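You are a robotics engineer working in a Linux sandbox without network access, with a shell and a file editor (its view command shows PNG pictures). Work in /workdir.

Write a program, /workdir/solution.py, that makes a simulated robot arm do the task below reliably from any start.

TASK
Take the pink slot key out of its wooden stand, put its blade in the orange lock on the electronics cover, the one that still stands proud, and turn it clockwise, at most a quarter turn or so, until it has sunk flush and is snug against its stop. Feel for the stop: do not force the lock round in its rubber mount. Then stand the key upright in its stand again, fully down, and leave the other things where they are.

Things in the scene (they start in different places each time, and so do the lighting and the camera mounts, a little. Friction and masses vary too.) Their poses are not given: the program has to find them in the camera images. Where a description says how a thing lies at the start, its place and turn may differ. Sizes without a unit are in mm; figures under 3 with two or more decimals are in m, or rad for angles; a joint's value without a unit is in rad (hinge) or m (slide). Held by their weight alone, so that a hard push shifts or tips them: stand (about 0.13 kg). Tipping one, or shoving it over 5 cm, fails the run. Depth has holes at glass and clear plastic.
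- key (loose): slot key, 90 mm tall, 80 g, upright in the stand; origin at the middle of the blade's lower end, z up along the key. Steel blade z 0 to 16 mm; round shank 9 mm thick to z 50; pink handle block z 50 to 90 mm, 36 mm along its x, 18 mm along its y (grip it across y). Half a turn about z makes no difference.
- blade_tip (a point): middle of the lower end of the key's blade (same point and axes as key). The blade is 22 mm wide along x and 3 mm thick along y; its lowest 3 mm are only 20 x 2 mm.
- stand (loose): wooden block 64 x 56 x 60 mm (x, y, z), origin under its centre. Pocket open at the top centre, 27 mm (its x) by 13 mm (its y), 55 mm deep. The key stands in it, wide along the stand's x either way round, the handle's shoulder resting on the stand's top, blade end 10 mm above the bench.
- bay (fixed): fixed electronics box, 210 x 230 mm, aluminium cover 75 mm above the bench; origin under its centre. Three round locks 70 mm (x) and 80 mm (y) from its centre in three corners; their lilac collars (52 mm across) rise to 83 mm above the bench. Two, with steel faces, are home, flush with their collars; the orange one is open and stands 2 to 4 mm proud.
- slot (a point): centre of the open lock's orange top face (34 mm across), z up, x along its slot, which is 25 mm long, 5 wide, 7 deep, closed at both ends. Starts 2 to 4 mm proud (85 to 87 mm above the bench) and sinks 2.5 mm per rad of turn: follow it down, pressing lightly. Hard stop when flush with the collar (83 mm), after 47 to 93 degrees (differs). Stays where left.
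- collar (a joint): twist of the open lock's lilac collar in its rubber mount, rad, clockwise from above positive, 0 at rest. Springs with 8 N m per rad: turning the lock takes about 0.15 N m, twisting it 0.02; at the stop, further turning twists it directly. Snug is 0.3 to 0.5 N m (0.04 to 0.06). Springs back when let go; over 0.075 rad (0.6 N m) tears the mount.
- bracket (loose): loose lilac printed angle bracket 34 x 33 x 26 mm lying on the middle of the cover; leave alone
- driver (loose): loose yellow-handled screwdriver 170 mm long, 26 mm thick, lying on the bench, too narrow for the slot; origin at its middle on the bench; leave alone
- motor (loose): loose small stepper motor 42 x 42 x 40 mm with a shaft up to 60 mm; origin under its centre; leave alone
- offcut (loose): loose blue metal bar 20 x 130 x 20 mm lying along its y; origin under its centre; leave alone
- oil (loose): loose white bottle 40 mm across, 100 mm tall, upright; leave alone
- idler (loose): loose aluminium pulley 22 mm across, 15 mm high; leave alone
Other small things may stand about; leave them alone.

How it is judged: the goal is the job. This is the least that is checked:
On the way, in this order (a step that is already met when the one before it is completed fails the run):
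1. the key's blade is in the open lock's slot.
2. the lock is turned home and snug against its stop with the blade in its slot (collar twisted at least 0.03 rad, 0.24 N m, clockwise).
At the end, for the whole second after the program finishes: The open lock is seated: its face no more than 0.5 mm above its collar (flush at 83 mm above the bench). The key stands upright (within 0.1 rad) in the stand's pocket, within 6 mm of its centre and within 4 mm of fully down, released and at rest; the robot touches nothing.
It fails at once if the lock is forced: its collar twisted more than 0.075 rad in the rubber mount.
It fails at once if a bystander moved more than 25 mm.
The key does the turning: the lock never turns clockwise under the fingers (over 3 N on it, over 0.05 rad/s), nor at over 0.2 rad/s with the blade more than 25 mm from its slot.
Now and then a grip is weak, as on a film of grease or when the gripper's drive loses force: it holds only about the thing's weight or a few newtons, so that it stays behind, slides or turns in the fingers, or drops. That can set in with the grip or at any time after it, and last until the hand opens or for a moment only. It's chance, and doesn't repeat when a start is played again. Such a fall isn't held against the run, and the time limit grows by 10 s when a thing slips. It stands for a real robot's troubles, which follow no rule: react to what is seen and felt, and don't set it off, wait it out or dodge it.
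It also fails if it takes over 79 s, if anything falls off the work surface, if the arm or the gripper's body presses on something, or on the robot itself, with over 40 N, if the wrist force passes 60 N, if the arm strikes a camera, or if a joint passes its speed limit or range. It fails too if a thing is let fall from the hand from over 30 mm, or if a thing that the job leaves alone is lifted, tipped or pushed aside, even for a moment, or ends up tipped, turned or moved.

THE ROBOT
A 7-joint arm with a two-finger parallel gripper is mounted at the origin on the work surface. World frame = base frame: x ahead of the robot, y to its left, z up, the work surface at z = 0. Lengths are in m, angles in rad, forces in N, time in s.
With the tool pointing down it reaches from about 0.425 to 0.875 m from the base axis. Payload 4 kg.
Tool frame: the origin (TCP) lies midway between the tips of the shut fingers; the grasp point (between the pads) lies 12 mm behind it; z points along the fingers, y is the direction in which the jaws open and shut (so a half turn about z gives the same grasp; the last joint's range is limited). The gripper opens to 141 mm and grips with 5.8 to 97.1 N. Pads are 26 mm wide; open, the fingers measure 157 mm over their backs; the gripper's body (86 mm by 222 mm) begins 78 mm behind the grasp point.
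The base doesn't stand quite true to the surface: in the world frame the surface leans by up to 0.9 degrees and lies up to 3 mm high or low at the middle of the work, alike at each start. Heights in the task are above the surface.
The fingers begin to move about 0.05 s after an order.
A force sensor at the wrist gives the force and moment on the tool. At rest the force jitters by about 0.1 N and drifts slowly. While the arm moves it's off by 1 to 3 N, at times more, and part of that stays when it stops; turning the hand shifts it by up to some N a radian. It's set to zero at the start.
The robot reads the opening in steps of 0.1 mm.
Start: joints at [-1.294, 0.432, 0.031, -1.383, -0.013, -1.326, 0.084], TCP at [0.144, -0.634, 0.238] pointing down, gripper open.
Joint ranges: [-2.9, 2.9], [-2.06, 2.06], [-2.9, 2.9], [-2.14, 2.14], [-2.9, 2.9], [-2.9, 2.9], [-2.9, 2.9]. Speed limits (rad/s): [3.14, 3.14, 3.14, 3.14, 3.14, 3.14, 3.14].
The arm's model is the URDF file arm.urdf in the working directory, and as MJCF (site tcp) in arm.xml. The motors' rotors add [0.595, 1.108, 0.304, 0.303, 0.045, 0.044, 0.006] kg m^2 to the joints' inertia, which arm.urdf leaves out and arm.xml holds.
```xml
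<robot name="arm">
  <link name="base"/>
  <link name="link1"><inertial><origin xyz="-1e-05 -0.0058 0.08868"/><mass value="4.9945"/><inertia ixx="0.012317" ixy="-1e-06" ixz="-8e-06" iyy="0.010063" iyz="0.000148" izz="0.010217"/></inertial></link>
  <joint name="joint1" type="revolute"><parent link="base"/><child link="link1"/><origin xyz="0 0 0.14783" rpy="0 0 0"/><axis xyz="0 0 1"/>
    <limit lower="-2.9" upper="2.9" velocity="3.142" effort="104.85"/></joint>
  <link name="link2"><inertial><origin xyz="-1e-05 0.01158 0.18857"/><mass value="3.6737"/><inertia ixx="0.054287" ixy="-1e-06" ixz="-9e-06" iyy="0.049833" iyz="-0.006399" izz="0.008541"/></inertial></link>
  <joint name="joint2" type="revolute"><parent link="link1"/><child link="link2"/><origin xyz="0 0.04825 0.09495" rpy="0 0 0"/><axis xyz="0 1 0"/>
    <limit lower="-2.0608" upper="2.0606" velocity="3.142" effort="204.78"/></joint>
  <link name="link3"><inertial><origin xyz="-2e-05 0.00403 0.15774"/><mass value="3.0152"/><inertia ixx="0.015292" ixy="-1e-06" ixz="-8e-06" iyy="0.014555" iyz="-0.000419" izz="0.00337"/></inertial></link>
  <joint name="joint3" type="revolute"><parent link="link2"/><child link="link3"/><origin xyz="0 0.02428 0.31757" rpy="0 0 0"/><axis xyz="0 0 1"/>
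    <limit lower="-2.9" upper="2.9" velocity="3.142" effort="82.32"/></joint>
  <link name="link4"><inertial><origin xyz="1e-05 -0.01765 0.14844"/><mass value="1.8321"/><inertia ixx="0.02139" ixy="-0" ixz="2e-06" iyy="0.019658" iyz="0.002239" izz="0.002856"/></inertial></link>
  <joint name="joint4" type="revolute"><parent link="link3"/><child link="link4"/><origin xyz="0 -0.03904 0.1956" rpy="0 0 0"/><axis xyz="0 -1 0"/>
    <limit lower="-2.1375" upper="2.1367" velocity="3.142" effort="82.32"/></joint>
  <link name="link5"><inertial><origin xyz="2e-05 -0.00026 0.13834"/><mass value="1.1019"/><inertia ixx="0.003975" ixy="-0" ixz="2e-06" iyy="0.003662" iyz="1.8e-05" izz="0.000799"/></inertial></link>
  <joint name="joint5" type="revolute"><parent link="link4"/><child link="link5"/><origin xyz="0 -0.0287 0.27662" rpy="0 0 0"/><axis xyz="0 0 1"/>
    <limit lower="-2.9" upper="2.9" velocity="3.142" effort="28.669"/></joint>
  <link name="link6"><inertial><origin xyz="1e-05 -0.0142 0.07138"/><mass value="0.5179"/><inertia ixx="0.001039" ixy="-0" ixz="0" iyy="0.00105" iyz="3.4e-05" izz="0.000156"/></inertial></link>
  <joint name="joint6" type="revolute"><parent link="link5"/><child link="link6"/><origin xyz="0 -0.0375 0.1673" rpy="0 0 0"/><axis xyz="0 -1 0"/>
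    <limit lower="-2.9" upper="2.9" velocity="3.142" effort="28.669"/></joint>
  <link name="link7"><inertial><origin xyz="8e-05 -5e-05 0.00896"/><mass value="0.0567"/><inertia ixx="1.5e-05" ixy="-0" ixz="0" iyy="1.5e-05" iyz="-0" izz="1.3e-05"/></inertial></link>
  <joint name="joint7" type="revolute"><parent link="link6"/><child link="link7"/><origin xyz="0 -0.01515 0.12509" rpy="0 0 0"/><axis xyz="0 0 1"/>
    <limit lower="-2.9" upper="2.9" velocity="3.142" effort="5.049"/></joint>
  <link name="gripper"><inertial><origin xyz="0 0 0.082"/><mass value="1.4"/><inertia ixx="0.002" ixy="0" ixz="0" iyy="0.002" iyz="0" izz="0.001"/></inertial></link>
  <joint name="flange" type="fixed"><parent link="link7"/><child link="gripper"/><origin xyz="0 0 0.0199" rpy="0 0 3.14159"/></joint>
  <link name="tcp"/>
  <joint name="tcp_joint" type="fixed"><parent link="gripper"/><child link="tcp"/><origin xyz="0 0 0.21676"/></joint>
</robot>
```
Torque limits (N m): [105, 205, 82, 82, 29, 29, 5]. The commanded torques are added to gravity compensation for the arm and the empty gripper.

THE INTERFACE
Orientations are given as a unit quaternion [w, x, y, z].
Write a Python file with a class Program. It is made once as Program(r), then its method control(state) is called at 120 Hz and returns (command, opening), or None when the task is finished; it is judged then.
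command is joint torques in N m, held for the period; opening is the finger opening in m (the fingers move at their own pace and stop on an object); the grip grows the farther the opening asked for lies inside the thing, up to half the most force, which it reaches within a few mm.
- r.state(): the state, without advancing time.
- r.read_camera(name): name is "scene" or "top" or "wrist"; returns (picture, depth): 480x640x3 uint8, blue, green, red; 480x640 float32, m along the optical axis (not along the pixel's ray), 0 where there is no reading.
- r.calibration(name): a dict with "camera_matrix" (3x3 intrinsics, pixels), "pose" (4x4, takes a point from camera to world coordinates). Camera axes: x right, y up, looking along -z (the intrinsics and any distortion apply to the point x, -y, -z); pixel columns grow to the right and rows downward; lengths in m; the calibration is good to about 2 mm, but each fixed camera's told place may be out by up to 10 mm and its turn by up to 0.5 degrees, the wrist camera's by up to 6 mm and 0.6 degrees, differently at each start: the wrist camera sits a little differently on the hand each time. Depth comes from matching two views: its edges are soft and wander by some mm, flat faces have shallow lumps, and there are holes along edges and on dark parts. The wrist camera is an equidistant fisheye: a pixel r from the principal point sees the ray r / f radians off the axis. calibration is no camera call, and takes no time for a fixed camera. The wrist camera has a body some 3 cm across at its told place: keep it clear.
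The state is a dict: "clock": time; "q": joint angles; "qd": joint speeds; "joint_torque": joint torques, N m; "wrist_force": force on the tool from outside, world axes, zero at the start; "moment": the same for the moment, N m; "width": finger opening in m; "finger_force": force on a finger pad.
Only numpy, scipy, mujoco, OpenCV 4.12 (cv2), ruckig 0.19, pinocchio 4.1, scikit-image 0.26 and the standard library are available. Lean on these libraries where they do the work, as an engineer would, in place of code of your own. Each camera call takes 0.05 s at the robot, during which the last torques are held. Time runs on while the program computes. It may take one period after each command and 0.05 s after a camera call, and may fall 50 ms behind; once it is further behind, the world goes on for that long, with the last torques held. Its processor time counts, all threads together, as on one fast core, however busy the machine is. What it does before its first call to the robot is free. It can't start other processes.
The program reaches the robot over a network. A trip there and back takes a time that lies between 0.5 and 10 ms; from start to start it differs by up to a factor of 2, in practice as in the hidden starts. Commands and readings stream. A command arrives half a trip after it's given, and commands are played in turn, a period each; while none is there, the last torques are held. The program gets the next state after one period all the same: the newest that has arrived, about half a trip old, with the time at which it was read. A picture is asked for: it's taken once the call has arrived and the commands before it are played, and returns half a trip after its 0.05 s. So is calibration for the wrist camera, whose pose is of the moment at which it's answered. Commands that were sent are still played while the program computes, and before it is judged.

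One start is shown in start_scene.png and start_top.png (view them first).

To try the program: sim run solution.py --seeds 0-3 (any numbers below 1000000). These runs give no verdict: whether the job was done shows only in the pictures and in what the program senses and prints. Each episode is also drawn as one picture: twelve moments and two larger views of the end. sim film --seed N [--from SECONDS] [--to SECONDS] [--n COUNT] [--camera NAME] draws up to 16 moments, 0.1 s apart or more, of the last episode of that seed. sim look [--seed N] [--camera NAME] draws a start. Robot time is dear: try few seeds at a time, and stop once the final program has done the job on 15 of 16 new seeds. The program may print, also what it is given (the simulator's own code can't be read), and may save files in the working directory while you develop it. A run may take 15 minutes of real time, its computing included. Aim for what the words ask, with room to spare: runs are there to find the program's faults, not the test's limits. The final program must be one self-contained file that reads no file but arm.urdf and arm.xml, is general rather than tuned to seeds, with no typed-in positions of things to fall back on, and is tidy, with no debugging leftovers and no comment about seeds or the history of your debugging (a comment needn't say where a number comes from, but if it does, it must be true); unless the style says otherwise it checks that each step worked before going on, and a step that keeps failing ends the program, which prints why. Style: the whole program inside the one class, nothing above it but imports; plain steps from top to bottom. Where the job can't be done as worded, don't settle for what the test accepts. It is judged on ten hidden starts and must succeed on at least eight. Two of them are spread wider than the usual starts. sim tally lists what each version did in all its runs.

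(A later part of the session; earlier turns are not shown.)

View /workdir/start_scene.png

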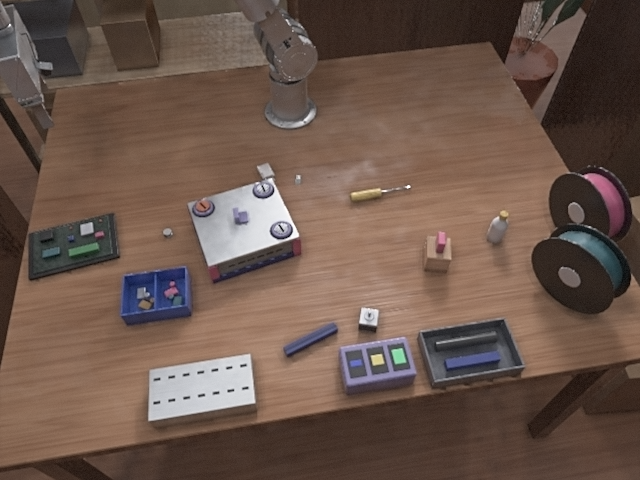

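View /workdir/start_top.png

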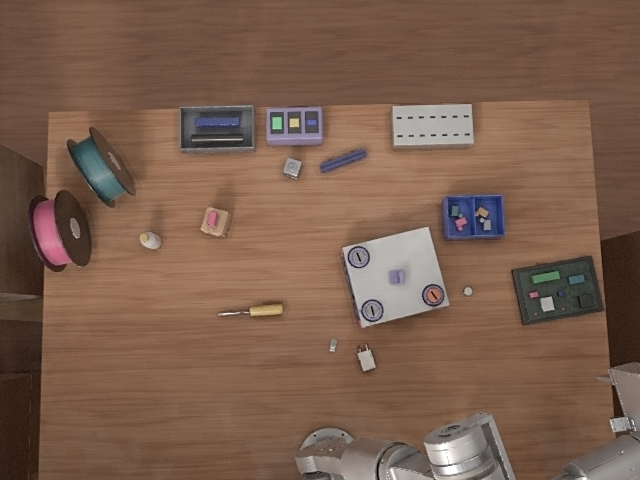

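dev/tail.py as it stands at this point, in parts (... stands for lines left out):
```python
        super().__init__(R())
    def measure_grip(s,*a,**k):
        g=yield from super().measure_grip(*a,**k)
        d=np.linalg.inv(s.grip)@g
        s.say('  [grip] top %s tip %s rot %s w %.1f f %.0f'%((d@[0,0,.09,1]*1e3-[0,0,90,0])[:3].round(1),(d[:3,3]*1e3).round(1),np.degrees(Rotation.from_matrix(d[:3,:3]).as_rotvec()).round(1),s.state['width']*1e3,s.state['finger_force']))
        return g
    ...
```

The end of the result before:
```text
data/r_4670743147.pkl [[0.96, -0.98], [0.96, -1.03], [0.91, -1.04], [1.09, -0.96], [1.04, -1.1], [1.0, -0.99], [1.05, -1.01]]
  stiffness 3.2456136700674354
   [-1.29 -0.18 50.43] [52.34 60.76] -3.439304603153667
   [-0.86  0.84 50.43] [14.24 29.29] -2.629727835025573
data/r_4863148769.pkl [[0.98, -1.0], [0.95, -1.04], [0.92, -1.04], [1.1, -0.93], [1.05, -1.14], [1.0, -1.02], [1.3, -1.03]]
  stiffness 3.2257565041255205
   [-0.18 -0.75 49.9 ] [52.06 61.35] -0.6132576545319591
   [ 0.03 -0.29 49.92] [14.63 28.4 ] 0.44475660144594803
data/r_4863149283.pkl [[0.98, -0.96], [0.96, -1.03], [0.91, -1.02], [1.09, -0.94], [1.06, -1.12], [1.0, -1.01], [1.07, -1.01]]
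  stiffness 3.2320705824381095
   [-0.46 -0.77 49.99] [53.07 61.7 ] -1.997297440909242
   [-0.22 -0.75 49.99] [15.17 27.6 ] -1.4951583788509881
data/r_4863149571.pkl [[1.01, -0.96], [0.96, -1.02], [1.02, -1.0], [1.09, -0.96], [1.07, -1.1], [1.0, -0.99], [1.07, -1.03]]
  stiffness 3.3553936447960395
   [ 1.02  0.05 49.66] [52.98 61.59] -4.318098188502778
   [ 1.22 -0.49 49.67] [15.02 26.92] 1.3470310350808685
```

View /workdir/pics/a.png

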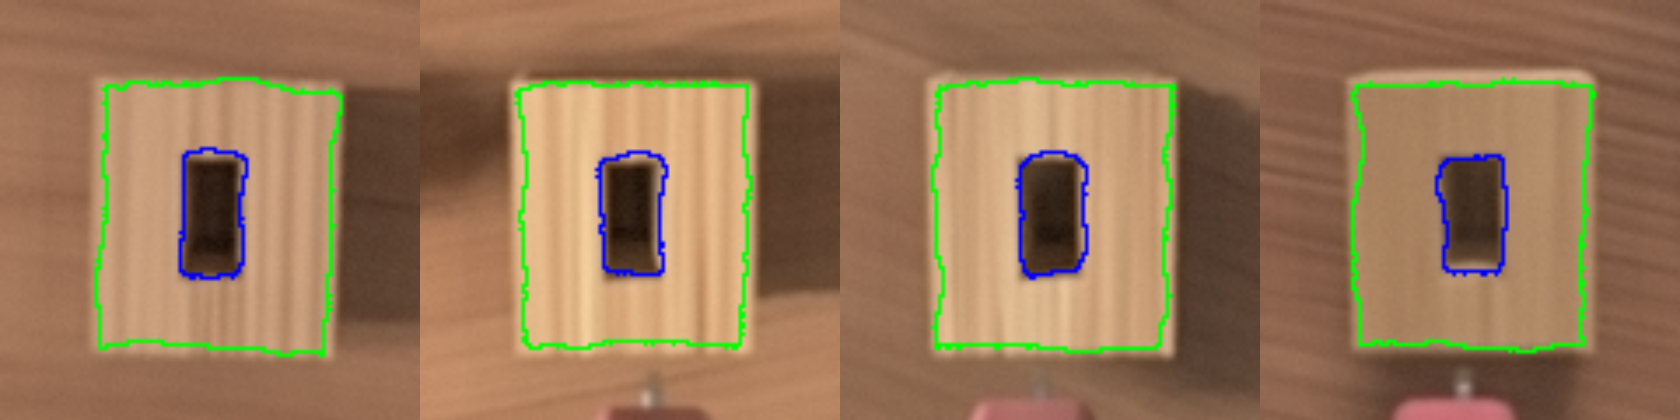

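```bash
cd /workdir; cat > solution.py <<'E'
import itertools

import cv2
import mujoco
import numpy as np
from scipy import ndimage
from scipy.optimize import least_squares
from scipy.spatial.transform import Rotation


class Program:
    """Turn the open lock home with the slot key, then stand the key in its stand.

    Poses are 4x4 matrices in the bench frame (z = 0 on the bench), lengths in m.
    Steps are generators: each yield lets one control period pass. A step that
    goes wrong raises RuntimeError with the reason.
    """

    DT = 1 / 120
    ATTEMPTS = 6

    # The things
    HANDLE_CENTRE = np.array([0, 0, 0.070])
    HANDLE_HALF = np.array([0.018, 0.009, 0.020])
    SLOT_DEPTH = 0.007
    SINK_PER_RAD = 0.0025
    STAND_TOP = 0.060
    KEY_SEAT = 0.010

    # Handling
    GRIP_HEIGHT = 0.060     # fingertips above the blade's end
    CARRY_HEIGHT = 0.125    # blade's end above the bench
    TOUCH_FORCE = 4.0
    PRESS_FORCE = 3.0
    STOP_TORQUE = 0.31
    SNUG_TORQUE = 0.39
    TWIST_STIFFNESS = 3.2   # N m per rad of the hand, measured at the stop

    # Joint friction and the scale of the speed readings, estimated from logged moves
    DRY_FRICTION = np.array([1.9, 5.5, 2.2, 2.5, 0.53, 0.63, 0.148])
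    LOAD_FRICTION = np.array([0, 0.123, 0.085, 0.06, 0.09, 0.1, 0])
    VISCOUS_FRICTION = np.array([2.0, 3.0, 1.2, 1.2, 0.6, 0.58, 0.415])
    SPEED_SCALE = np.array([0.994, 0.989, 0.99, 0.988, 0.971, 0.967, 0.853])

    # Servo
    POSITION_GAIN = np.array([2, 8, 5, 11, 28, 18, 12])
    SPEED_GAIN = np.array([18, 40, 12, 18, 2.2, 2.0, 0.2])
    BREAKAWAY_SPEED = np.array([1.5, 1.5, 1.5, 1.5, 7, 7, 20]) * 1e-3
    TOP_SPEED = np.array([1.3, 1, 1, 1, 1.6, 1.6, 2.3])
    TOP_ACCELERATION = np.array([2.2, 2, 2, 2, 5, 5, 9])
    TOP_TORQUE = np.array([100, 150, 60, 60, 25, 25, 4])

    def __init__(self, r):
        self.model = mujoco.MjModel.from_xml_path("arm.xml")
        self.data = mujoco.MjData(self.model)
        self.r = r
        self.state = r.state()
        self.base = np.eye(4)               # the robot's base in the bench frame
        self.q_ref = self.q_last = self.state["q"].copy()
        self.v_ref = np.zeros(7)
        self.integral = np.zeros((2, 7))    # one row for each direction of motion
        self.resting = False
        self.opening = 0.10
        self.force = np.zeros(3)
        self.moment = np.zeros(3)
        self.grip = None                    # the key's pose in the tool frame, while held
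        self.stand = None                   # the key's pose when it is fully down in the stand
        self.slot_moved = False             # the lock has been worked on since it was last seen
        self.snug = False
        self.steps = self.job()

    def control(self, state):
        self.state = state
        self.force += 0.35 * (state["wrist_force"] - self.force)
        self.moment += 0.6 * (state["moment"] - self.moment)
        try:
            next(self.steps)
        except StopIteration:
            return None
        except RuntimeError as reason:
            self.say(f"giving up: {reason}")
            return None
        return self.servo(), self.opening

    def say(self, text):
        print(f"{self.state['clock']:5.1f} s  {text}")

    # ------------------------------------------------------------------ the job

    def job(self):
        handle, lock = self.find_key_and_lock()
        yield from self.survey_lock(lock)
        for attempt in range(self.ATTEMPTS):
            try:
                if self.grip is not None:
                    yield from self.mend_grip()
                else:
                    if attempt:
                        handle = yield from self.find_lost_key()
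                    key = yield from self.locate_key(handle)
                    if key[2, 2] < 0.8:
                        key = yield from self.stand_fallen_key(key)
                    if self.snug and not self.slot_moved and self.is_seated(key):
                        break
                    yield from self.take_key(key)
                if self.slot_moved:
                    yield from self.inspect_lock()
                if not self.snug:
                    yield from self.insert_blade()
                    yield from self.turn_lock()
                    yield from self.pull_out()
                    yield from self.inspect_lock()
                yield from self.return_key()
                break
            except RuntimeError as reason:
                self.say(reason)
        else:
            raise RuntimeError(f"{self.ATTEMPTS} attempts have failed")
        self.say("done: the lock is home and snug, the key is in its stand")

    def find_key_and_lock(self):
        """Rough places of the key's handle and the open lock, from the top camera."""
        picture, points = self.look_from_above()
        pink = self.pink(picture)
        keys = [place for place, length in self.patches(pink, points)
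                if 0.07 < place[2] < 0.115 and length < 0.07]
        locks = [place for place, length in self.patches(self.orange(picture) & (points[..., 2] > 0.07), points)
                 if place[2] < 0.10 and 0.02 < length < 0.06]
        if not keys or not locks:
            raise RuntimeError("the top camera does not show both the key and the open lock")
        self.other_pink = self.grown(pink & ~(self.radius(points, keys[0]) < 0.04), 2)
        self.lock_from_above = locks[0]
        return keys[0], locks[0]

    def survey_lock(self, lock):
        """Look at the slot from three sides; solve for it, the camera's mount and the bench."""
        told = self.r.calibration("wrist")
        self.mount = np.linalg.inv(self.hand()) @ told["pose"]
        self.rays = self.pixel_rays(told["camera_matrix"], fisheye=True)
        yield
        sightings = []
        for turn, distance, lean in ((-1.3, 0.12, 0), (0, 0.07, -0.25), (1.3, 0.07, 0)):
            view = self.pose(lock, self.bearing(lock) + turn) @ self.pose(tilt=(lean, 0))
            yield from self.travel(view @ self.from_above(distance))
            picture, points, camera = yield from self.look()
            slot, _ = self.measure_slot(picture, points, camera, lock)
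            lock = slot[:3, 3]
            normal, offset = self.fit_bench(points)
            bench = lock - normal * (lock @ normal - offset)
            seen = np.array([[*lock, 1], [*bench, 1], [*normal, 0], slot[:, 0]]).T
            sightings.append((self.hand(), np.linalg.inv(camera) @ seen))

        def placed(x):
            mount = self.nudged(self.mount, x)
            return np.array([(hand @ mount @ seen)[:3].T for hand, seen in sightings])

        def misfit(x):
            off = placed(x) - placed(x).mean(0)
            return np.r_[off[:, 0].ravel() / 2e-4, off[:, 2].ravel() / 2e-3, x[:3] / 3e-3, x[3:] / 5e-3]

        x = least_squares(misfit, np.zeros(6), x_scale=1e-3).x
        found = placed(x)
        centre, bench, normal, _ = found.mean(0)
        spread = np.abs(found[:, 0] - centre).max()
        if spread > 0.002:
            raise RuntimeError(f"the views of the slot disagree by {spread * 1e3:.1f} mm")
        self.mount = self.nudged(self.mount, x)
        self.base[:3, :3] = Rotation.align_vectors([[0, 0, 1]], [normal])[0].as_matrix()
        self.base[2, 3] = -self.base[2, :3] @ bench
        self.slot = self.pose(self.point(self.base, centre), self.bearing(self.base[:3, :3] @ found[-1, 3]))
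        self.say(f"the lock's face is {self.slot[2, 3] * 1e3:.1f} mm high; the views agree to {spread * 1e3:.2f} mm")

    def locate_key(self, handle):
        """The key's pose, from the wrist camera above the rough place of its handle."""
        self.opening = 0.09
        over = self.pose([*handle[:2], 0], self.bearing(handle))
        yield from self.travel(over @ self.from_above(max(0.16, handle[2] + 0.06)))
        view = yield from self.look()
        points = self.sample(view[1][self.handle_mask(view, handle, 0.055)])
        top = np.percentile(points[:, 2], 80)
        points = points[points[:, 2] > top - 0.012]
        middle, sides, degrees = cv2.minAreaRect(points[:, :2].astype(np.float32))
        yaw = np.radians(degrees + 90 * (sides[1] > sides[0]))
        if self.stand is None:
            key, _ = self.fit_key(view, self.pose([*middle, top - 0.09], yaw), tilt_play=0.0005)
            return self.within_reach(key, 0)
        upright, flat, on_edge = (0, 0), (np.pi / 2, 0), (0, np.pi / 2)
        fits = []
        for tilt, half, quarters in ((upright, 0.02, 2), (flat, 0.009, 4), (on_edge, 0.018, 4)):
            for quarter in range(quarters):
                box = self.pose([*middle, top - half], yaw + quarter * np.pi / 2) @ self.pose(tilt=tilt)
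                key, misfit = self.fit_key(view, box @ self.pose(-self.HANDLE_CENTRE))
                fits.append((misfit + 0.002 * self.shank_missing(view, key), key))
                yield
        return min(fits, key=lambda fit: fit[0])[1]

    def take_key(self, key):
        """Grip the key where it stands, and lift it clear."""
        if self.stand is None:
            self.opening = 0.045
            yield from self.travel(key @ self.from_above(0.115))
            key, _ = self.fit_key((yield from self.look()), key, tilt_play=0.0005)
            self.stand = key = self.upright(key)
        else:
            self.opening = 0.045 + 0.18 * np.linalg.norm(key[:2, 2])
            key = self.within_reach(self.seat_under(key, self.upright(key)), 0)
            yield from self.travel(key @ self.from_above(0.115))
        yield from self.grasp(key)
        yield from self.pull_out()

    def grasp(self, key):
        """Lower the open fingers round the upright handle, close them, and see how the key sits."""
        if (yield from self.slide(key @ self.from_above(self.GRIP_HEIGHT), 0.08, guard=10)):
            raise RuntimeError("the fingers met something on the way down to the key")
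        yield from self.settle(0.0005)
        yield from self.close_fingers(2 * self.HANDLE_HALF[1])
        self.grip = yield from self.measure_grip(self.from_above(self.GRIP_HEIGHT))
        self.grips_seen = [self.grip]

    def close_fingers(self, width):
        """Meet the handle gently, so as not to knock it askew, then squeeze."""
        self.opening = self.state["width"]
        while self.opening > width - 0.002:
            self.opening -= self.DT * (0.05 if self.opening > width + 0.004 else 0.015)
            yield
        self.opening = 0.0
        yield from self.wait(0.3)
        self.held_width = self.state["width"]
        if abs(self.held_width - width) > 0.003:
            raise RuntimeError(f"the fingers shut to {self.held_width * 1e3:.1f} mm, not on the handle")

    def has_slipped(self):
        """Look at the key between the fingers, bring its pose up to date, and tell if it moved."""
        self.check_held()
        seen = yield from self.measure_grip(self.grip)
        moved = seen[:3, 3] - self.grip[:3, 3]
        slipped = np.any(np.abs(moved) > [0.003, 0.003, 0.001])
        if slipped:
            self.say(f"the blade's end has moved {np.linalg.norm(moved) * 1e3:.1f} mm in the hand")
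            self.grips_seen = []
        self.grips_seen.append(seen)
        self.grip = np.mean(self.grips_seen, 0)
        self.grip[:3, :3] = Rotation.from_matrix(self.grip[:3, :3]).as_matrix()
        return slipped

    def check_held(self):
        if self.grip is not None and self.state["width"] < self.held_width - 0.005:
            self.grip = None
            raise RuntimeError("the key has left the fingers")

    def pull_out(self):
        """Raise the key a little, see that it came along, then lift it clear."""
        yield from self.rise(0.012, 0.03)
        if (yield from self.has_slipped()):
            raise RuntimeError("the key did not come up with the hand")
        yield from self.rise(self.CARRY_HEIGHT - self.key()[2, 3], 0.12)

    def insert_blade(self):
        """Put the blade to the bottom of the slot, trying close by if it lands on the face."""
        slot = self.within_reach(self.slot, -0.9)
        yield from self.travel(self.holding(self.level_with(slot, self.CARRY_HEIGHT)))
        yield from self.has_slipped()
        self.slot_moved = True
        for x, y in ((0, 0), (0, 1.5), (0, -1.5), (2, 0), (-2, 0), (0, 3), (0, -3)):
            yield from self.slide(self.holding(slot @ self.pose([x * 1e-3, y * 1e-3, 0.003])), 0.06)
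            yield from self.settle(0.0003)
            touched = yield from self.feel_down(self.SLOT_DEPTH + 0.008, 0.012)
            slipped = yield from self.has_slipped()
            depth = slot[2, 3] - self.key()[2, 3]
            self.say(f"the blade is {depth * 1e3:.1f} mm deep")
            if depth > self.SLOT_DEPTH - 0.002:
                if slipped or not touched:
                    raise RuntimeError("the grip gave way at the bottom of the slot")
                return
            yield from self.rise(depth + 0.003, 0.03)
        raise RuntimeError("the blade does not go into the slot")

    def turn_lock(self):
        """Turn to the stop, ease off to zero the torque reading there, then snug it."""
        start = self.key()
        yield from self.twist(0.5, 2.05, self.STOP_TORQUE, follow=True)
        yield from self.ease_off()
        self.zero_moment = yield from self.average(lambda: self.moment.copy(), 0.15)
        yield from self.twist(0.15, 0.6, self.SNUG_TORQUE, follow=False)
        torque = yield from self.average(self.torque, 0.3)
        turned = Rotation.from_matrix(start[:3, :3].T @ self.key()[:3, :3]).magnitude()
        self.say(f"holding {torque:.2f} N m after the hand turned {np.degrees(turned):.0f} degrees")
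        yield from self.ease_off()
        if torque < 0.32:
            raise RuntimeError("the lock did not hold the torque")
        self.snug = True

    def twist(self, speed, most, torque, follow):
        """Turn the key clockwise until it feels the torque; `follow` presses lightly after the lock."""
        start = self.hand_ref() @ self.grip
        height = self.key()[2, 3]
        angle = rate = give = 0.0
        while self.torque() < torque:
            rate = min(speed, rate + 3 * self.DT)
            angle += rate * self.DT
            pressed = self.force[2] - self.zero_force[2]
            give += np.clip(0.0008 * (self.PRESS_FORCE - pressed), -0.004, 0.003) * self.DT
            drop = self.SINK_PER_RAD * angle + give if follow else 0
            self.aim(self.holding(start @ self.pose([0, 0, -drop], -angle)))
            yield
            sliding = height - self.key()[2, 3] > self.SINK_PER_RAD * angle + 0.003
            pried = abs(self.state["width"] - self.held_width) > 0.0006
            if sliding or pried or angle > most:
                yield from self.ease_off()
                raise RuntimeError("the lock met no stop" if angle > most else "the grip gave way in the turn")

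    def ease_off(self):
        """Turn back until the rubber is relaxed and the blade is free in its play."""
        pried = max(0, self.state["width"] - self.held_width) / 0.026
        back = 0.06 + pried + max(0, self.torque()) / self.TWIST_STIFFNESS
        key = self.hand_ref() @ self.grip
        lag = Rotation.from_matrix(key[:3, :3].T @ self.key()[:3, :3]).as_rotvec()[2]
        self.integral[:] = 0
        for share in self.ramp(0.5):
            self.aim(self.holding(key @ self.pose(yaw=lag + share * back)))
            yield
        yield from self.wait(0.15)

    def inspect_lock(self):
        """Look past the held key at the lock: how its slot lies now, and that a snug lock is flush."""
        wrist = self.bearing(self.key()[:, 3]) - self.bearing(self.key()[:, 0])
        over = self.pose([*self.slot[:2, 3], self.CARRY_HEIGHT], self.bearing(self.slot[:, 3]) - wrist)
        yield from self.travel(self.holding(over @ self.pose([-0.032, 0, 0])))
        seen, proud = self.measure_slot(*(yield from self.look()), self.slot[:3, 3])
        seen[:2, 3] = self.slot[:2, 3]
        self.slot, self.slot_moved = seen, False
        self.say(f"the lock's face is {proud * 1e3:.1f} mm above its collar")
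        if self.snug and proud > 0.0007:
            self.snug = False
            raise RuntimeError("the lock is not home")

    def return_key(self):
        """Look at the pocket, lower the key into it, let go, and see that it stands."""
        over = self.level_with(self.stand, self.CARRY_HEIGHT)
        yield from self.travel(self.holding(over @ self.pose([-0.035, 0, 0])))
        yield from self.has_slipped()
        self.measure_stand((yield from self.look()))
        yield from self.slide(self.holding(self.level_with(self.stand, 0.11)), 0.12)
        yield from self.lower_into_stand(self.stand, watch=True)
        self.opening = 0.05
        key, _ = self.fit_key((yield from self.look()), self.stand)
        off = (key[:3, 3] - self.stand[:3, 3]) * 1e3
        self.say(f"the key stands {np.hypot(*off[:2]):.1f} mm from the pocket's centre, {off[2]:.1f} mm up")
        if not self.is_seated(key):
            raise RuntimeError("the key does not stand properly")

    def lower_into_stand(self, seat, watch):
        """Feel the key down into the pocket, trying close by if it catches; let go and rise."""
        height = self.STAND_TOP + 0.006
        for x, y in ((0, 0), (0, 2.5), (0, -2.5), (3, 0), (-3, 0), (0, 5), (0, -5)):
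            aim = self.level_with(seat @ self.pose([x * 1e-3, y * 1e-3, 0]), height)
            yield from self.slide(self.holding(aim), 0.08)
            yield from self.settle(0.0005)
            if not (yield from self.feel_down(height - seat[2, 3] - 0.006, 0.035)):
                yield from self.feel_down(0.011, 0.012)
            if watch:
                yield from self.has_slipped()
            if self.key()[2, 3] < seat[2, 3] + 0.004:
                break
            self.say(f"the key catches {(self.key()[2, 3] - seat[2, 3]) * 1e3:.0f} mm above its seat")
            height = self.key()[2, 3] + 0.004
            yield from self.rise(0.004, 0.03)
        else:
            raise RuntimeError("the key does not go into the pocket")
        self.opening, self.grip = self.held_width + 0.02, None
        yield from self.wait(0.4)
        yield from self.rise(0.07, 0.12)

    def is_seated(self, key):
        off = self.point(key, self.HANDLE_CENTRE) - self.point(self.stand, self.HANDLE_CENTRE)
        return np.hypot(*off[:2]) < 0.0055 and abs(off[2]) < 0.003 and key[2, 2] > np.cos(0.09)

    # ------------------------------------------------------------------ after a slip

    def mend_grip(self):
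        """With the key still in the fingers: grip it afresh if it is supported, and lift it clear."""
        if self.state["width"] > 0.03:
            raise RuntimeError("the key is held edgewise and cannot be put down")
        yield from self.has_slipped()
        seat = self.seat_under(self.key())
        if seat is None:
            yield from self.rise(self.CARRY_HEIGHT - self.key()[2, 3], 0.12)
            return
        yield from self.rise(min(0, seat[2, 3] - self.key()[2, 3]), 0.03)
        self.opening, self.grip = 0.026, None
        yield from self.wait(0.4)
        yield from self.grasp(seat)
        yield from self.pull_out()

    def seat_under(self, key, otherwise=None):
        """The key's pose fully down in the pocket or the slot, if its blade is in one of them."""
        for seat, depth in ((self.stand, 0.045), (self.raised(self.slot, -self.SLOT_DEPTH), 0.005)):
            if self.radius(key[:3, 3], seat[:, 3]) < 0.008 and abs(key[2, 3] - seat[2, 3]) < depth:
                return self.pose(seat[:3, 3], self.bearing(self.upright(key)[:, 0]))
        return otherwise

    def find_lost_key(self):
        """Move the arm out of the top camera's way and find the pink that was not there before."""
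        self.opening = self.state["width"] + 0.01
        yield from self.wait(0.2)
        yield from self.rise(max(0, 0.24 - self.hand_ref()[2, 3]), 0.15)
        yield from self.slide(self.hand_level(self.hand_ref()), 0.15)
        aside = self.pose(yaw=-0.9 - self.bearing(self.hand_ref()[:, 3]))
        yield from self.travel(aside @ self.hand_ref())
        yield from self.rest()
        picture, points = self.look_from_above()
        points[..., :2] += self.slot[:2, 3] - self.lock_from_above[:2]
        self.scenery = points[points[..., 2] > 0.012]
        for place, _ in self.patches(self.pink(picture) & ~self.other_pink, points):
            if -0.01 < place[2] < 0.19:
                return place
        raise RuntimeError("the key is nowhere to be seen")

    def stand_fallen_key(self, key):
        """Pick the lying key up with a slanted hand and stand it in the stand; its pose there."""
        self.say("the key has fallen over; standing it up")
        yield from self.travel(self.level_with(self.stand, 0.12) @ self.pose([-0.03, 0, 0]) @ self.from_above(0.06))
        self.measure_stand((yield from self.look()))
        grip, seat, width = self.plan_pick_up(key)
        pick, place = key @ np.linalg.inv(grip), seat @ np.linalg.inv(grip)
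        self.opening = width + 0.022
        yield from self.travel(self.hand_level(pick))
        yield from self.slide(self.level_with(pick, max(0.15, pick[2, 3] + 0.06)), 0.15)
        if (yield from self.slide(self.raised(pick, 0.015), 0.12, guard=12)):
            raise RuntimeError("the hand met something on the way down to the fallen key")
        yield from self.settle(0.001)
        yield from self.feel_down(0.015, 0.02)
        yield from self.close_fingers(width)
        self.grip = np.linalg.inv(self.hand()) @ key
        handle = self.point(self.grip, self.HANDLE_CENTRE)
        self.grip[1, 3] -= handle[1]
        yield from self.slide(self.level_with(pick, max(0.15, pick[2, 3] + 0.06)), 0.12)
        yield from self.slide(self.hand_level(pick), 0.15)
        yield from self.travel(self.hand_level(place))
        yield from self.slide(self.level_with(place, 0.19), 0.15)
        yield from self.lower_into_stand(seat, watch=False)
        yield from self.rise(0.04, 0.12)
        yield from self.slide(self.hand_level(place), 0.15)
        self.opening = 0.05
        yield from self.travel(self.stand @ self.from_above(0.13))
        return self.fit_key((yield from self.look()), self.stand)[0]

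    def plan_pick_up(self, key):
        """The slanted grip that is in reach and clearest of other things: grip, seat and width."""
        across = int(abs(key[2, 1]) < abs(key[2, 0]))
        up = np.eye(3)[1 - across] * np.sign(key[2, 1 - across])
        blade = np.array([0, 0, -1])
        corner = np.array([0, 0, 0.076]) + up * max(0.003 - self.HANDLE_HALF[1 - across], -0.008)
        handle = self.point(key, self.HANDLE_CENTRE)
        things = self.scenery[self.radius(self.scenery, handle) > 0.032]
        plans = []
        for slant, side, turn in itertools.product(np.radians([45, 30, 60, 15]), (1, -1), (0, np.pi)):
            z = np.sin(slant) * blade - np.cos(slant) * up
            x = np.cos(slant) * blade + np.sin(slant) * up
            hand = self.pose(corner + 0.013 * x)
            hand[:3, :3] = np.c_[side * x, np.cross(z, side * x), z]
            seat = self.stand @ self.pose(yaw=turn)
            if self.can_slant(key @ hand) and self.can_slant(seat @ hand):
                hits = self.hits(key @ hand, things)
                hits += self.hits(seat @ hand, things[self.radius(things, seat[:, 3]) > 0.05])
                plans.append((hits, np.linalg.inv(hand), seat))
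        if not plans or min(plan[0] for plan in plans) > 25:
            raise RuntimeError("the hand cannot get at the fallen key")
        _, grip, seat = min(plans, key=lambda plan: plan[0])
        return grip, seat, 2 * self.HANDLE_HALF[across]

    def can_slant(self, hand):
        """Whether the arm can go smoothly from pointing down, high above, to this tool pose."""
        level, over = self.hand_level(hand), self.level_with(hand, 0.17)
        q = self.solve(level)
        for start, goal in ((level, over), (over, hand)):
            for share in np.linspace(0.125, 1, 8):
                before = q
                q = None if q is None else self.solve(self.between(start, goal, share), q)
                if q is None or np.abs(q - before).max() > 0.35:
                    return False
        return True

    def hits(self, hand, things):
        """How many of the points, or of the solid under them, lie within the fingers, body or wrist."""
        things = things[self.radius(things, hand[:, 3]) < 0.45]
        inside = np.zeros(len(things), bool)
        for share in (1, 0.7, 0.4):
            x, y, z = np.abs((things * [1, 1, share] - hand[:3, 3]) @ hand[:3, :3] - [0, 0, 1]).T
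            behind = z - 1
            inside |= (behind > 0) & (behind < 0.085) & (x < 0.018) & (y < 0.042)
            inside |= (behind > 0.085) & (behind < 0.23) & (x < 0.05) & (y < 0.118)
            inside |= (behind > 0.17) & (behind < 0.42) & (x < 0.09) & (y < 0.075)
        return inside.sum()

    # ------------------------------------------------------------------ seeing

    def look(self):
        """A wrist picture, its points and the camera's pose."""
        yield from self.rest()
        picture, depth = self.r.read_camera("wrist")
        camera = self.hand() @ self.mount
        return picture, self.cloud(self.rays, depth, camera), camera

    def look_from_above(self):
        """The top picture and its points, with z as the height above the bench."""
        picture, depth = self.r.read_camera("top")
        told = self.r.calibration("top")
        points = self.cloud(self.pixel_rays(told["camera_matrix"]), depth, told["pose"])
        normal, offset = self.fit_bench(points)
        points[..., 2] = points @ normal - offset
        return picture, points

    def pixel_rays(self, matrix, fisheye=False):
        """Each pixel's ray in camera axes, scaled to unit depth."""
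        row, column = np.mgrid[:480, :640]
        x, y = (column - matrix[0, 2]) / matrix[0, 0], (matrix[1, 2] - row) / matrix[1, 1]
        angle = np.hypot(x, y) + 1e-9
        scale = np.tan(angle) / angle if fisheye else 1
        return np.stack([x * scale, y * scale, -np.ones_like(x)], -1).astype(np.float32)

    def cloud(self, rays, depth, camera):
        return cv2.transform(rays * np.where(depth > 0, depth, np.nan)[..., None], camera[:3])

    def fit_bench(self, points):
        """The bench as a plane: normal and offset."""
        points = points[::6, ::6].reshape(-1, 3).astype(float)
        near = points[np.abs(points[:, 2]) < 0.04]
        for _ in range(6):
            middle = near.mean(0)
            normal = np.linalg.svd(near - middle, full_matrices=False)[2][2]
            off = np.abs((near - middle) @ normal)
            near = points[np.abs((points - middle) @ normal) < 3 * np.median(off)]
        normal *= np.sign(normal[2])
        return normal, normal @ middle

    def pink(self, picture):
        blue, green, red = cv2.split(picture.astype(np.float32))
        return (red > 1.35 * green) & (red > 1.15 * blue) & (blue > 0.98 * green) & (red > 25)

    def orange(self, picture):
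        blue, green, red = cv2.split(picture.astype(np.float32))
        return (red > 1.3 * green) & (blue < 0.95 * green) & (red > 60)

    def patches(self, mask, points):
        """Place and length of each patch in the mask, largest first."""
        labels, _ = ndimage.label(mask)
        found = [points[box][labels[box] == index] for index, box in enumerate(ndimage.find_objects(labels), 1)]
        found = sorted((patch[np.isfinite(patch[:, 2])] for patch in found), key=len, reverse=True)
        return [(np.median(patch, 0).astype(float), max(cv2.minAreaRect(patch[:, :2].copy())[1]))
                for patch in found if len(patch) >= 20]

    def largest(self, mask, name):
        count, labels, stats, _ = cv2.connectedComponentsWithStats(mask.astype(np.uint8))
        if count < 2 or stats[1:, cv2.CC_STAT_AREA].max() < 60:
            raise RuntimeError(f"the wrist camera does not show the {name}")
        return labels == 1 + stats[1:, cv2.CC_STAT_AREA].argmax()

    def grown(self, mask, pixels):
        change = cv2.dilate if pixels > 0 else cv2.erode
        return change(mask.astype(np.uint8), None, iterations=abs(pixels)) > 0

    def filled(self, mask):
        hull = cv2.convexHull(cv2.findNonZero(mask.astype(np.uint8)))
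        return cv2.fillConvexPoly(np.zeros(mask.shape, np.uint8), hull, 1) > 0

    def oblong(self, mask, camera, height, weights=None):
        """Pose and length of the oblong that the masked pixels show on a level plane."""
        rays = self.rays[mask] @ camera[:3, :3].T
        spots = camera[:3, 3] + rays * ((height - camera[2, 3]) / rays[:, 2:])
        spread, axes = np.linalg.eigh(np.cov(spots[:, :2].T, aweights=weights))
        return self.pose(np.average(spots, 0, weights), self.bearing(axes[:, 1])), np.sqrt(12 * spread[1])

    def measure_slot(self, picture, points, camera, near):
        """The slot's pose, and how far the lock's face stands above its collar."""
        close = (self.radius(points, near) < 0.05) & (np.abs(points[..., 2] - near[2]) < 0.02)
        face = self.largest(self.orange(picture) & close, "orange lock")
        height = np.nanmedian(points[self.grown(face, -2), 2])
        red = picture[..., 2] / np.median(picture[face, 2])
        gap = self.grown(self.largest(self.grown(self.filled(face), -3) & (red < 0.5), "slot"), 2)
        slot, length = self.oblong(gap, camera, height, np.clip(0.7 - red[gap], 0, 0.35))
        if not abs(length - 0.025) < 0.004:
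            raise RuntimeError("the slot is not seen whole")
        radius = self.radius(points, slot[:, 3])
        return slot, height - np.median(points[(radius > 0.0195) & (radius < 0.023) & close, 2])

    def measure_stand(self, view):
        """Bring the key's seat up to date from the hole in the stand's top."""
        _, points, camera = view
        close = (self.radius(points, self.stand[:, 3]) < 0.09) & (np.abs(points[..., 2] - self.STAND_TOP) < 0.005)
        top = self.largest(self.grown(self.grown(close, -2), 2) & close, "stand")
        hole = self.grown(self.largest(self.grown(self.grown(self.filled(top), -6) & ~top, -2), "pocket"), 2)
        pocket, length = self.oblong(hole, camera, np.median(points[top, 2]))
        if not abs(length - 0.028) < 0.007:
            raise RuntimeError("the pocket is not seen whole")
        if pocket[:, 0] @ self.stand[:, 0] < 0:
            pocket = pocket @ self.pose(yaw=np.pi)
        self.stand = self.raised(pocket, self.KEY_SEAT - self.STAND_TOP)

    def handle_mask(self, view, near, reach):
        picture, points, _ = view
        pink = self.pink(picture)
        pink[pink] = ~(np.linalg.norm(points[pink] - near, axis=1) > reach)
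        return self.largest(pink, "key's handle")

    def fit_key(self, view, guess, tilt_play=0.1):
        """Fit the handle's box to the pink points and their outline: key pose and misfit."""
        _, points, camera = view
        start = guess @ self.pose(self.HANDLE_CENTRE)
        mask = self.handle_mask(view, start[:3, 3], 0.05)
        inner = self.sample(points[self.grown(mask, -3)])
        contours, _ = cv2.findContours(mask.astype(np.uint8), cv2.RETR_EXTERNAL, cv2.CHAIN_APPROX_NONE)
        column, row = contours[0][:, 0].T
        outline = self.rays[row, column, :2].astype(float)
        corners = np.array(list(itertools.product((-1, 1), repeat=3))) * self.HANDLE_HALF
        distance = np.linalg.norm(inner.mean(0) - camera[:3, 3])

        def misfit(x):
            box = self.nudged(start, x)
            seen = (self.point(box, corners) - camera[:3, 3]) @ camera[:3, :3]
            seen = seen[:, :2] / -seen[:, 2:]
            hull = seen[cv2.convexHull(seen.astype(np.float32), returnPoints=False)[:, 0]]
            edge = np.roll(hull, -1, 0) - hull
            outward = edge[:, ::-1] * [1, -1] / np.linalg.norm(edge, axis=1)[:, None]
            rim = (outline @ outward.T - (hull * outward).sum(1)).max(1) * distance + 0.0006
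            return np.r_[self.off_box(inner, box, self.HANDLE_HALF), rim]

        x, score = self.robust_fit(misfit, [1, 1, 1, tilt_play, tilt_play, 1])
        return self.nudged(start, x) @ self.pose(-self.HANDLE_CENTRE), score

    def shank_missing(self, view, key):
        """The share of this pose's shank that cannot be there: the camera sees past it, or it is sunk."""
        _, points, camera = view
        shank = self.point(key, np.outer(np.linspace(0.015, 0.04, 8), [0, 0, 1]))
        own = (shank - camera[:3, 3]) @ camera[:3, :3]
        missing = 0.0
        for spot, ray in zip(shank, own / -own[:, 2:]):
            column = np.abs(self.rays[240, :, 0] - ray[0]).argmin()
            row = np.abs(self.rays[:, column, 1] - ray[1]).argmin()
            column = np.abs(self.rays[row, :, 0] - ray[0]).argmin()
            above = points[row, column, 2] - spot[2]
            hidden = above > 0.012 and self.seat_under(key) is None and key[2, 2] > 0.8
            missing += (above < -0.002 or spot[2] < 0 or hidden) / len(shank)
        return missing

    def measure_grip(self, guess):
        """The key's pose in the tool frame, from the handle's top and front between the fingers."""
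        picture, points, _ = yield from self.look()
        points = self.point(np.linalg.inv(self.hand()), points[self.grown(self.pink(picture), 12)])
        points = self.sample(points[np.all(np.abs(points - [0, 0, -0.005]) < [0.04, 0.006, 0.045], 1)])
        start = guess @ self.pose(self.HANDLE_CENTRE)
        start[1:3, 3] = 0, np.percentile(points[:, 2], 25) + self.HANDLE_HALF[2]

        def box(x):
            return self.nudged(start, [x[0], 0, x[1], x[2], x[3], 0])

        x, _ = self.robust_fit(lambda x: self.off_box(points, box(x), self.HANDLE_HALF * [1, 9, 1]), [1] * 4)
        return box(x) @ self.pose(-self.HANDLE_CENTRE)

    def sample(self, points):
        points = points[np.isfinite(points[:, 2])]
        if len(points) < 60:
            raise RuntimeError("too little of the key's handle is seen")
        return points[::1 + len(points) // 1500].astype(float)

    def off_box(self, points, box, half):
        """Signed distances of points from a box's surface."""
        beyond = np.abs((points - box[:3, 3]) @ box[:3, :3]) - half
        return np.linalg.norm(np.maximum(beyond, 0), axis=1) + np.minimum(beyond.max(1), 0)

    def robust_fit(self, misfit, play):
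        """Parameters that fit most of the data, drawn to zero by a small play; and the mean misfit."""
        def cost(x, scale):
            off = misfit(x) / scale
            return np.r_[np.sign(off) * np.sqrt(np.log1p(off ** 2)), x / play]

        x = np.zeros(len(play))
        for scale in (0.003, 0.0008):
            x = least_squares(cost, x, args=(scale,), x_scale="jac", ftol=1e-4, max_nfev=25).x
        return x, np.minimum(np.abs(misfit(x)), 0.003).mean()

    # ------------------------------------------------------------------ poses

    def pose(self, place=(0, 0, 0), yaw=0, tilt=(0, 0)):
        pose = np.eye(4)
        pose[:3, :3] = cv2.Rodrigues(np.array([*tilt, yaw], float))[0]
        pose[:3, 3] = place
        return pose

    def point(self, pose, points):
        return points @ pose[:3, :3].T + pose[:3, 3]

    def bearing(self, vector):
        return np.arctan2(vector[1], vector[0])

    def radius(self, points, centre):
        return np.hypot(points[..., 0] - float(centre[0]), points[..., 1] - float(centre[1]))

    def nudged(self, pose, x):
        """The pose shifted by x[:3] and turned by the rotation vector x[3:], in its own axes."""
        return pose @ self.pose(x[:3], x[5], x[3:5])

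    def between(self, start, goal, share):
        way = np.linalg.inv(start) @ goal
        return self.nudged(start, share * np.r_[way[:3, 3], Rotation.from_matrix(way[:3, :3]).as_rotvec()])

    def raised(self, pose, height):
        return self.pose([0, 0, height]) @ pose

    def level_with(self, pose, height):
        return self.raised(pose, height - pose[2, 3])

    def upright(self, key):
        """The key stood straight on its blade's end."""
        return self.pose(key[:3, 3], self.bearing(key[:, 1]) - np.pi / 2)

    def from_above(self, height):
        """The tool pointing down a thing's z axis, from this far up it."""
        return self.pose([0, 0, height], tilt=(np.pi, 0))

    def hand_level(self, hand):
        """The tool pointing straight down, high above this pose, with its jaws the same way round."""
        return self.pose([*hand[:2, 3], 0], self.bearing(hand[:, 1]) + np.pi / 2) @ self.from_above(0.24)

    def within_reach(self, pose, wrist):
        """The pose or its half turn, whichever brings the last joint nearer to `wrist`."""
        if np.cos(self.bearing(pose[:, 3]) - self.bearing(pose[:, 0]) - wrist) < 0:
            return pose @ self.pose(yaw=np.pi)
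        return pose

    def hand(self):
        return self.kinematics(self.state["q"])[0]

    def hand_ref(self):
        return self.kinematics(self.q_ref)[0]

    def key(self):
        return self.hand() @ self.grip

    def holding(self, key):
        """The tool pose that puts the held key at this pose."""
        return key @ np.linalg.inv(self.grip)

    def torque(self):
        """The clockwise torque that the key puts on the lock."""
        return -self.base[:3, :3] @ (self.moment - self.zero_moment) @ self.hand()[:3, 2]

    # ------------------------------------------------------------------ moving

    def kinematics(self, q):
        """The tool's pose and Jacobian."""
        self.data.qpos[:] = q
        mujoco.mj_kinematics(self.model, self.data)
        mujoco.mj_comPos(self.model, self.data)
        jacobian = np.zeros((2, 3, 7))
        mujoco.mj_jacSite(self.model, self.data, jacobian[0], jacobian[1], 0)
        pose = np.eye(4)
        pose[:3, :3] = self.data.site_xmat[0].reshape(3, 3)
        pose[:3, 3] = self.data.site_xpos[0]
        return self.base @ pose, (self.base[:3, :3] @ jacobian).reshape(6, 7)

    def solve(self, goal, q=None):
        """Joint angles for a tool pose (near q, or elbow up), third joint at zero; None if out of reach."""
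        if q is None:
            swing = self.bearing(goal[:, 3])
            q = np.array([swing, 0.4, 0, -1.6, 0, -1.14, swing - self.bearing(goal[:, 0])])
        for _ in range(40):
            pose, jacobian = self.kinematics(q)
            turn = Rotation.from_matrix(goal[:3, :3] @ pose[:3, :3].T).as_rotvec()
            error = np.r_[goal[:3, 3] - pose[:3, 3], turn, -q[2]]
            if np.abs(error).max() < 1e-7:
                q = (q + np.pi) % (2 * np.pi) - np.pi
                return q if np.all(np.abs(q) < self.model.jnt_range[:, 1] - 0.02) else None
            step = np.linalg.lstsq(np.vstack([jacobian, np.eye(7)[2]]), error, rcond=1e-4)[0]
            q = q + step / max(1, np.abs(step).max() / 0.3)
        return None

    def aim(self, goal):
        """Send the tool to a pose one period away."""
        q = self.solve(goal, self.q_ref)
        if q is None or np.abs(q - self.q_ref).max() > 0.15:
            raise RuntimeError("the arm cannot follow that way")
        self.q_ref = q

    def wait(self, seconds):
        for _ in range(round(seconds / self.DT)):
            yield

    def average(self, read, seconds):
        readings = []
        for _ in self.wait(seconds):
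            yield
            readings.append(read())
        return np.mean(readings, 0)

    def ramp(self, seconds):
        """A minimum-jerk rise from 0 to 1, one value per period."""
        u = np.linspace(0, 1, round(seconds / self.DT) + 1)[1:]
        return u ** 3 * (10 - 15 * u + 6 * u ** 2)

    def duration(self, way):
        """The time a minimum-jerk move over these joint distances needs."""
        way = np.abs(way)
        return max(np.max(1.875 * way / self.TOP_SPEED), np.sqrt(np.max(5.8 * way / self.TOP_ACCELERATION)))

    def travel(self, goal):
        """A free move, straight in joint space."""
        start, end = self.q_ref, self.solve(goal)
        if end is None:
            raise RuntimeError("the arm cannot reach there")
        for share in self.ramp(max(0.6, self.duration(end - start))):
            self.q_ref = start + share * (end - start)
            yield
        self.check_held()

    def slide(self, goal, speed, guard=np.inf):
        """A straight move of the tool. True if it stopped early on an upward force over `guard`."""
        start, zero = self.hand_ref(), self.force[2]
        way = np.linalg.inv(start) @ goal
        seconds = max(np.linalg.norm(way[:3, 3]) / speed, Rotation.from_matrix(way[:3, :3]).magnitude() / 0.6)
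        for share in self.ramp(0.3 + seconds):
            self.aim(self.between(start, goal, share))
            yield
            if self.force[2] - zero > guard:
                return True
        self.check_held()
        return False

    def rise(self, height, speed):
        yield from self.slide(self.raised(self.hand_ref(), height), speed)

    def feel_down(self, distance, speed):
        """Go straight down until something is touched (True) or the distance is used up."""
        start, integral = self.hand_ref(), self.integral.copy()
        gone = rate = 0.0
        while gone < distance:
            rate = min(speed, rate + 0.15 * self.DT)
            gone += rate * self.DT
            self.aim(self.raised(start, -gone))
            yield
            if self.force[2] - self.zero_force[2] > self.TOUCH_FORCE:
                self.aim(self.level_with(start, self.hand()[2, 3]))
                self.q_last, self.integral = self.q_ref, integral
                return True
        return False

    def settle(self, tolerance):
        """Wait until the blade's end stays where it is sent, then zero the force sensor."""
        good = 0
        for _ in self.wait(1.2):
            yield
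            error = (self.hand() - self.hand_ref()) @ [0, 0, self.GRIP_HEIGHT, 1]
            good = good + 1 if np.hypot(*error[:2]) < tolerance else 0
            if good > 10:
                break
        self.zero_force, self.zero_moment = yield from self.average(lambda: np.array([self.force, self.moment]), 0.12)

    def rest(self):
        """Come to a standstill and leave the arm on its friction, ready for a camera call."""
        still = 0
        for _ in self.wait(1.0):
            before = self.hand()
            yield
            still = still + 1 if np.abs(self.hand() - before).max() < 6e-5 else 0
            if still > 5:
                break
        self.resting = True
        yield from self.wait(2 * self.DT)
        self.resting = False

    def servo(self):
        """Joint torques that follow q_ref, with inertia and friction fed forward."""
        q, speed = self.state["q"], self.state["qd"] / self.SPEED_SCALE
        v_ref = np.clip((self.q_ref - self.q_last) / self.DT, -self.TOP_SPEED, self.TOP_SPEED)
        a_ref = np.clip((v_ref - self.v_ref) / self.DT, -self.TOP_ACCELERATION, self.TOP_ACCELERATION)
        self.q_last, self.v_ref = self.q_ref, v_ref
        if self.resting:
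            return np.zeros(7)
        error = self.q_ref - q
        # The first joint floats in its backlash; the fifth makes up for it at the blade's end.
        pose, jacobian = self.kinematics(q)
        lever = jacobian[:3] + np.cross(jacobian[3:].T, pose[:3, 2] * self.GRIP_HEIGHT).T
        share = lever[:, 0] @ lever[:, 4] / max(lever[:, 4] @ lever[:, 4], 0.05)
        error[4] += share * np.clip(error[0], -0.006, 0.006)
        gravity = self.inverse_dynamics(q, 0, 0)
        friction = self.DRY_FRICTION + self.LOAD_FRICTION * np.abs(gravity)
        wanted = v_ref + self.POSITION_GAIN * error
        drive = self.SPEED_GAIN * (wanted - speed)
        sense = np.tanh(wanted / self.BREAKAWAY_SPEED)
        weights = np.array([1 + sense, 1 - sense]) / 2
        self.integral = np.clip(self.integral + 3.3 * weights * drive * self.DT, -friction / 2, friction / 2)
        torque = (self.inverse_dynamics(q, v_ref, a_ref) - gravity + drive + (weights * self.integral).sum(0)
                  + self.VISCOUS_FRICTION * wanted + 0.94 * friction * sense)
        return np.clip(torque, -self.TOP_TORQUE, self.TOP_TORQUE)

    def inverse_dynamics(self, q, speed, acceleration):
        self.data.qpos[:], self.data.qvel[:], self.data.qacc[:] = q, speed, acceleration
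        mujoco.mj_inverse(self.model, self.data)
        return self.data.qfrc_inverse.copy()
E
sed -i 's/d=np.linalg.inv(s.grip)@g/d=s.from_above(s.GRIP_HEIGHT)@g/' dev/tail.py
mkdir -p data/old; mv data/r_* data/old/
bash dev/go.sh 2,4,5,6
```

```text
seed 2: ran (44.57 s, 0.22 s of it while the program computed)
  peaks (forces smoothed over 0.04 s; joint_speed as a share of its limit): {'wrist_N': 6.61, 'joint_speed': 0.74}
  printed:
      5.6 s  the lock's face is 86.5 mm high; the views agree to 0.09 mm
     10.9 s    [grip] top [-1.7 -0.  -0.4] tip [-1.3  0.2 -0.4] rot [ 0.1 -0.3  0. ] w 17.8 f 49
     10.9 s    [low finger force] 11.5 w 17.9
     11.7 s    [grip] top [-1.4  0.  -2.6] tip [-1.3 -0.1 -2.6] rot [-0. -0. -0.] w 17.8 f 49
     11.7 s  the blade's end has moved 2.2 mm in the hand
     11.7 s  the key did not come up with the hand
     11.8 s    [grip] top [-1.2  0.2 -2.6] tip [-1.5 -0.8 -2.6] rot [-0.7  0.2 -0. ] w 17.8 f 49
     14.3 s    [grip] top [-1.6  0.3 -0.4] tip [-1.8 -1.1 -0.3] rot [-0.9  0.1 -0. ] w 18.1 f 2
     15.1 s    [grip] top [ -1.8  -0.  -12.7] tip [ -1.9   0.1 -12.7] rot [ 0.1  0.  -0. ] w 17.9 f 2
     15.1 s  the blade's end has moved 12.4 mm in the hand
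     15.1 s  the key did not come up with the hand
     15.2 s    [grip] top [ -1.8   0.2 -12.8] tip [ -1.1  -0.7 -12.7] rot [-0.6 -0.5 -0. ] w 17.9 f 2
     17.6 s    [grip] top [-1.8 -0.3 -0.1] tip [-1.8  1.2 -0.1] rot [ 1. -0.  0.] w 17.8 f 49
     18.4 s    [grip] top [-1.8 -0.   0. ] tip [-2.4  0.   0. ] rot [0.  0.4 0. ] w 17.8 f 49
     22.5 s    [grip] top [-1.8  0.1  0. ] tip [-2.5 -0.4  0. ] rot [-0.3  0.4  0. ] w 17.8 f 49
     24.9 s    [grip] top [-1.7 -0.   0. ] tip [-2.6  0.1  0. ] rot [0.1 0.6 0. ] w 17.8 f 49
     24.9 s  the blade is 7.2 mm deep
     31.3 s  holding 0.38 N m after the hand turned 104 degrees
     32.8 s    [grip] top [-1.8 -0.1 -0. ] tip [-2.1  0.3 -0. ] rot [0.2 0.2 0. ] w 17.8 f 49
     34.9 s  the lock's face is 0.1 mm above its collar
     36.9 s    [grip] top [-1.6 -0.1  0.1] tip [-2.2  0.4  0.1] rot [0.3 0.4 0. ] w 17.8 f 49
     41.6 s    [grip] top [-1.7 -0.1  0.1] tip [-2.7  0.3  0.1] rot [0.3 0.7 0. ] w 17.8 f 49
     43.0 s  the key stands 2.7 mm from the pocket's centre, 0.0 mm up
     43.0 s  done: the lock is home and snug, the key is in its stand
     43.0 s  log 5206355575
seed 4: ran (36.55 s, 0.17 s of it while the program computed)
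  peaks (forces smoothed over 0.04 s; joint_speed as a share of its limit): {'wrist_N': 4.94, 'joint_speed': 0.76}
  printed:
      5.4 s  the lock's face is 85.8 mm high; the views agree to 0.13 mm
     11.0 s    [grip] top [-0.9 -0.1 -0.2] tip [-2.   0.4 -0.2] rot [ 0.4  0.7 -0. ] w 17.8 f 49
     11.9 s    [grip] top [-1.   0.1 -0.2] tip [-2.7 -0.3 -0.2] rot [-0.2  1.1  0. ] w 17.8 f 49
     15.6 s    [grip] top [-0.7  0.1 -0.1] tip [-1.9 -0.3 -0.1] rot [-0.2  0.8  0. ] w 17.8 f 49
     17.9 s    [grip] top [-0.8  0.2 -0.1] tip [-1.9 -0.7 -0.1] rot [-0.6  0.7  0. ] w 17.8 f 49
     17.9 s  the blade is 7.1 mm deep
     23.9 s  holding 0.39 N m after the hand turned 89 degrees
     25.3 s    [grip] top [-1.   0.4 -0.2] tip [-2.1 -1.5 -0.1] rot [-1.2  0.7  0. ] w 17.8 f 49
     27.6 s  the lock's face is 0.1 mm above its collar
     29.4 s    [grip] top [-1.  -0.2 -0.2] tip [-1.6  0.7 -0.1] rot [0.6 0.4 0. ] w 17.8 f 49
     33.7 s    [grip] top [-1.1  0.  -0.2] tip [-2.2 -0.1 -0.1] rot [-0.1  0.7  0. ] w 17.8 f 49
     35.1 s  the key stands 1.2 mm from the pocket's centre, -0.1 mm up
     35.1 s  done: the lock is home and snug, the key is in its stand
     35.1 s  log 5206354815
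seed 5: ran (1.42 s, 0.05 s of it while the program computed)
  peaks (forces smoothed over 0.04 s; joint_speed as a share of its limit): {'wrist_N': 2.12, 'joint_speed': 0.01}
  printed:
      0.1 s  giving up: the arm cannot reach there
      0.1 s  log 5206350173
seed 6: ran (35.71 s, 0.18 s of it while the program computed)
  peaks (forces smoothed over 0.04 s; joint_speed as a share of its limit): {'wrist_N': 5.29, 'joint_speed': 0.76}
  printed:
      5.0 s  the lock's face is 85.8 mm high; the views agree to 0.08 mm
     10.3 s    [grip] top [-1.   0.3 -0.2] tip [-1.1 -0.9 -0.2] rot [-0.8  0.  -0. ] w 17.8 f 49
     11.1 s    [grip] top [-0.8  0.1 -0.2] tip [-1.4 -0.5 -0.1] rot [-0.4  0.4 -0. ] w 17.8 f 49
     14.8 s    [grip] top [-0.8  0.1 -0.2] tip [-1.6 -0.3 -0.2] rot [-0.2  0.5 -0. ] w 17.8 f 49
     17.5 s    [grip] top [-0.7  0.1 -0.2] tip [-1.4 -0.3 -0.2] rot [-0.3  0.4 -0. ] w 17.8 f 49
     17.5 s  the blade is 7.0 mm deep
     23.3 s  holding 0.39 N m after the hand turned 86 degrees
     24.8 s    [grip] top [-1.   0.1 -0.2] tip [-0.7 -0.5 -0.2] rot [-0.4 -0.2 -0. ] w 17.8 f 49
     26.7 s  the lock's face is 0.1 mm above its collar
     28.7 s    [grip] top [-0.8 -0.1 -0.2] tip [-0.9  0.4 -0.2] rot [ 0.3  0.1 -0. ] w 17.8 f 49
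     32.7 s    [grip] top [-0.7 -0.3 -0.1] tip [-1.1  1.  -0.1] rot [ 0.8  0.2 -0. ] w 17.8 f 49
     34.2 s  the key stands 1.0 mm from the pocket's centre, 0.2 mm up
     34.2 s  done: the lock is home and snug, the key is in its stand
     34.2 s  log 5206394567
seed 2 drawn, picture: /workdir/pics/film_16_2.png
seed 4 drawn, picture: /workdir/pics/film_16_4.png
seed 5 drawn, picture: /workdir/pics/film_16_5.png
seed 6 drawn, picture: /workdir/pics/film_16_6.png
4 run
```

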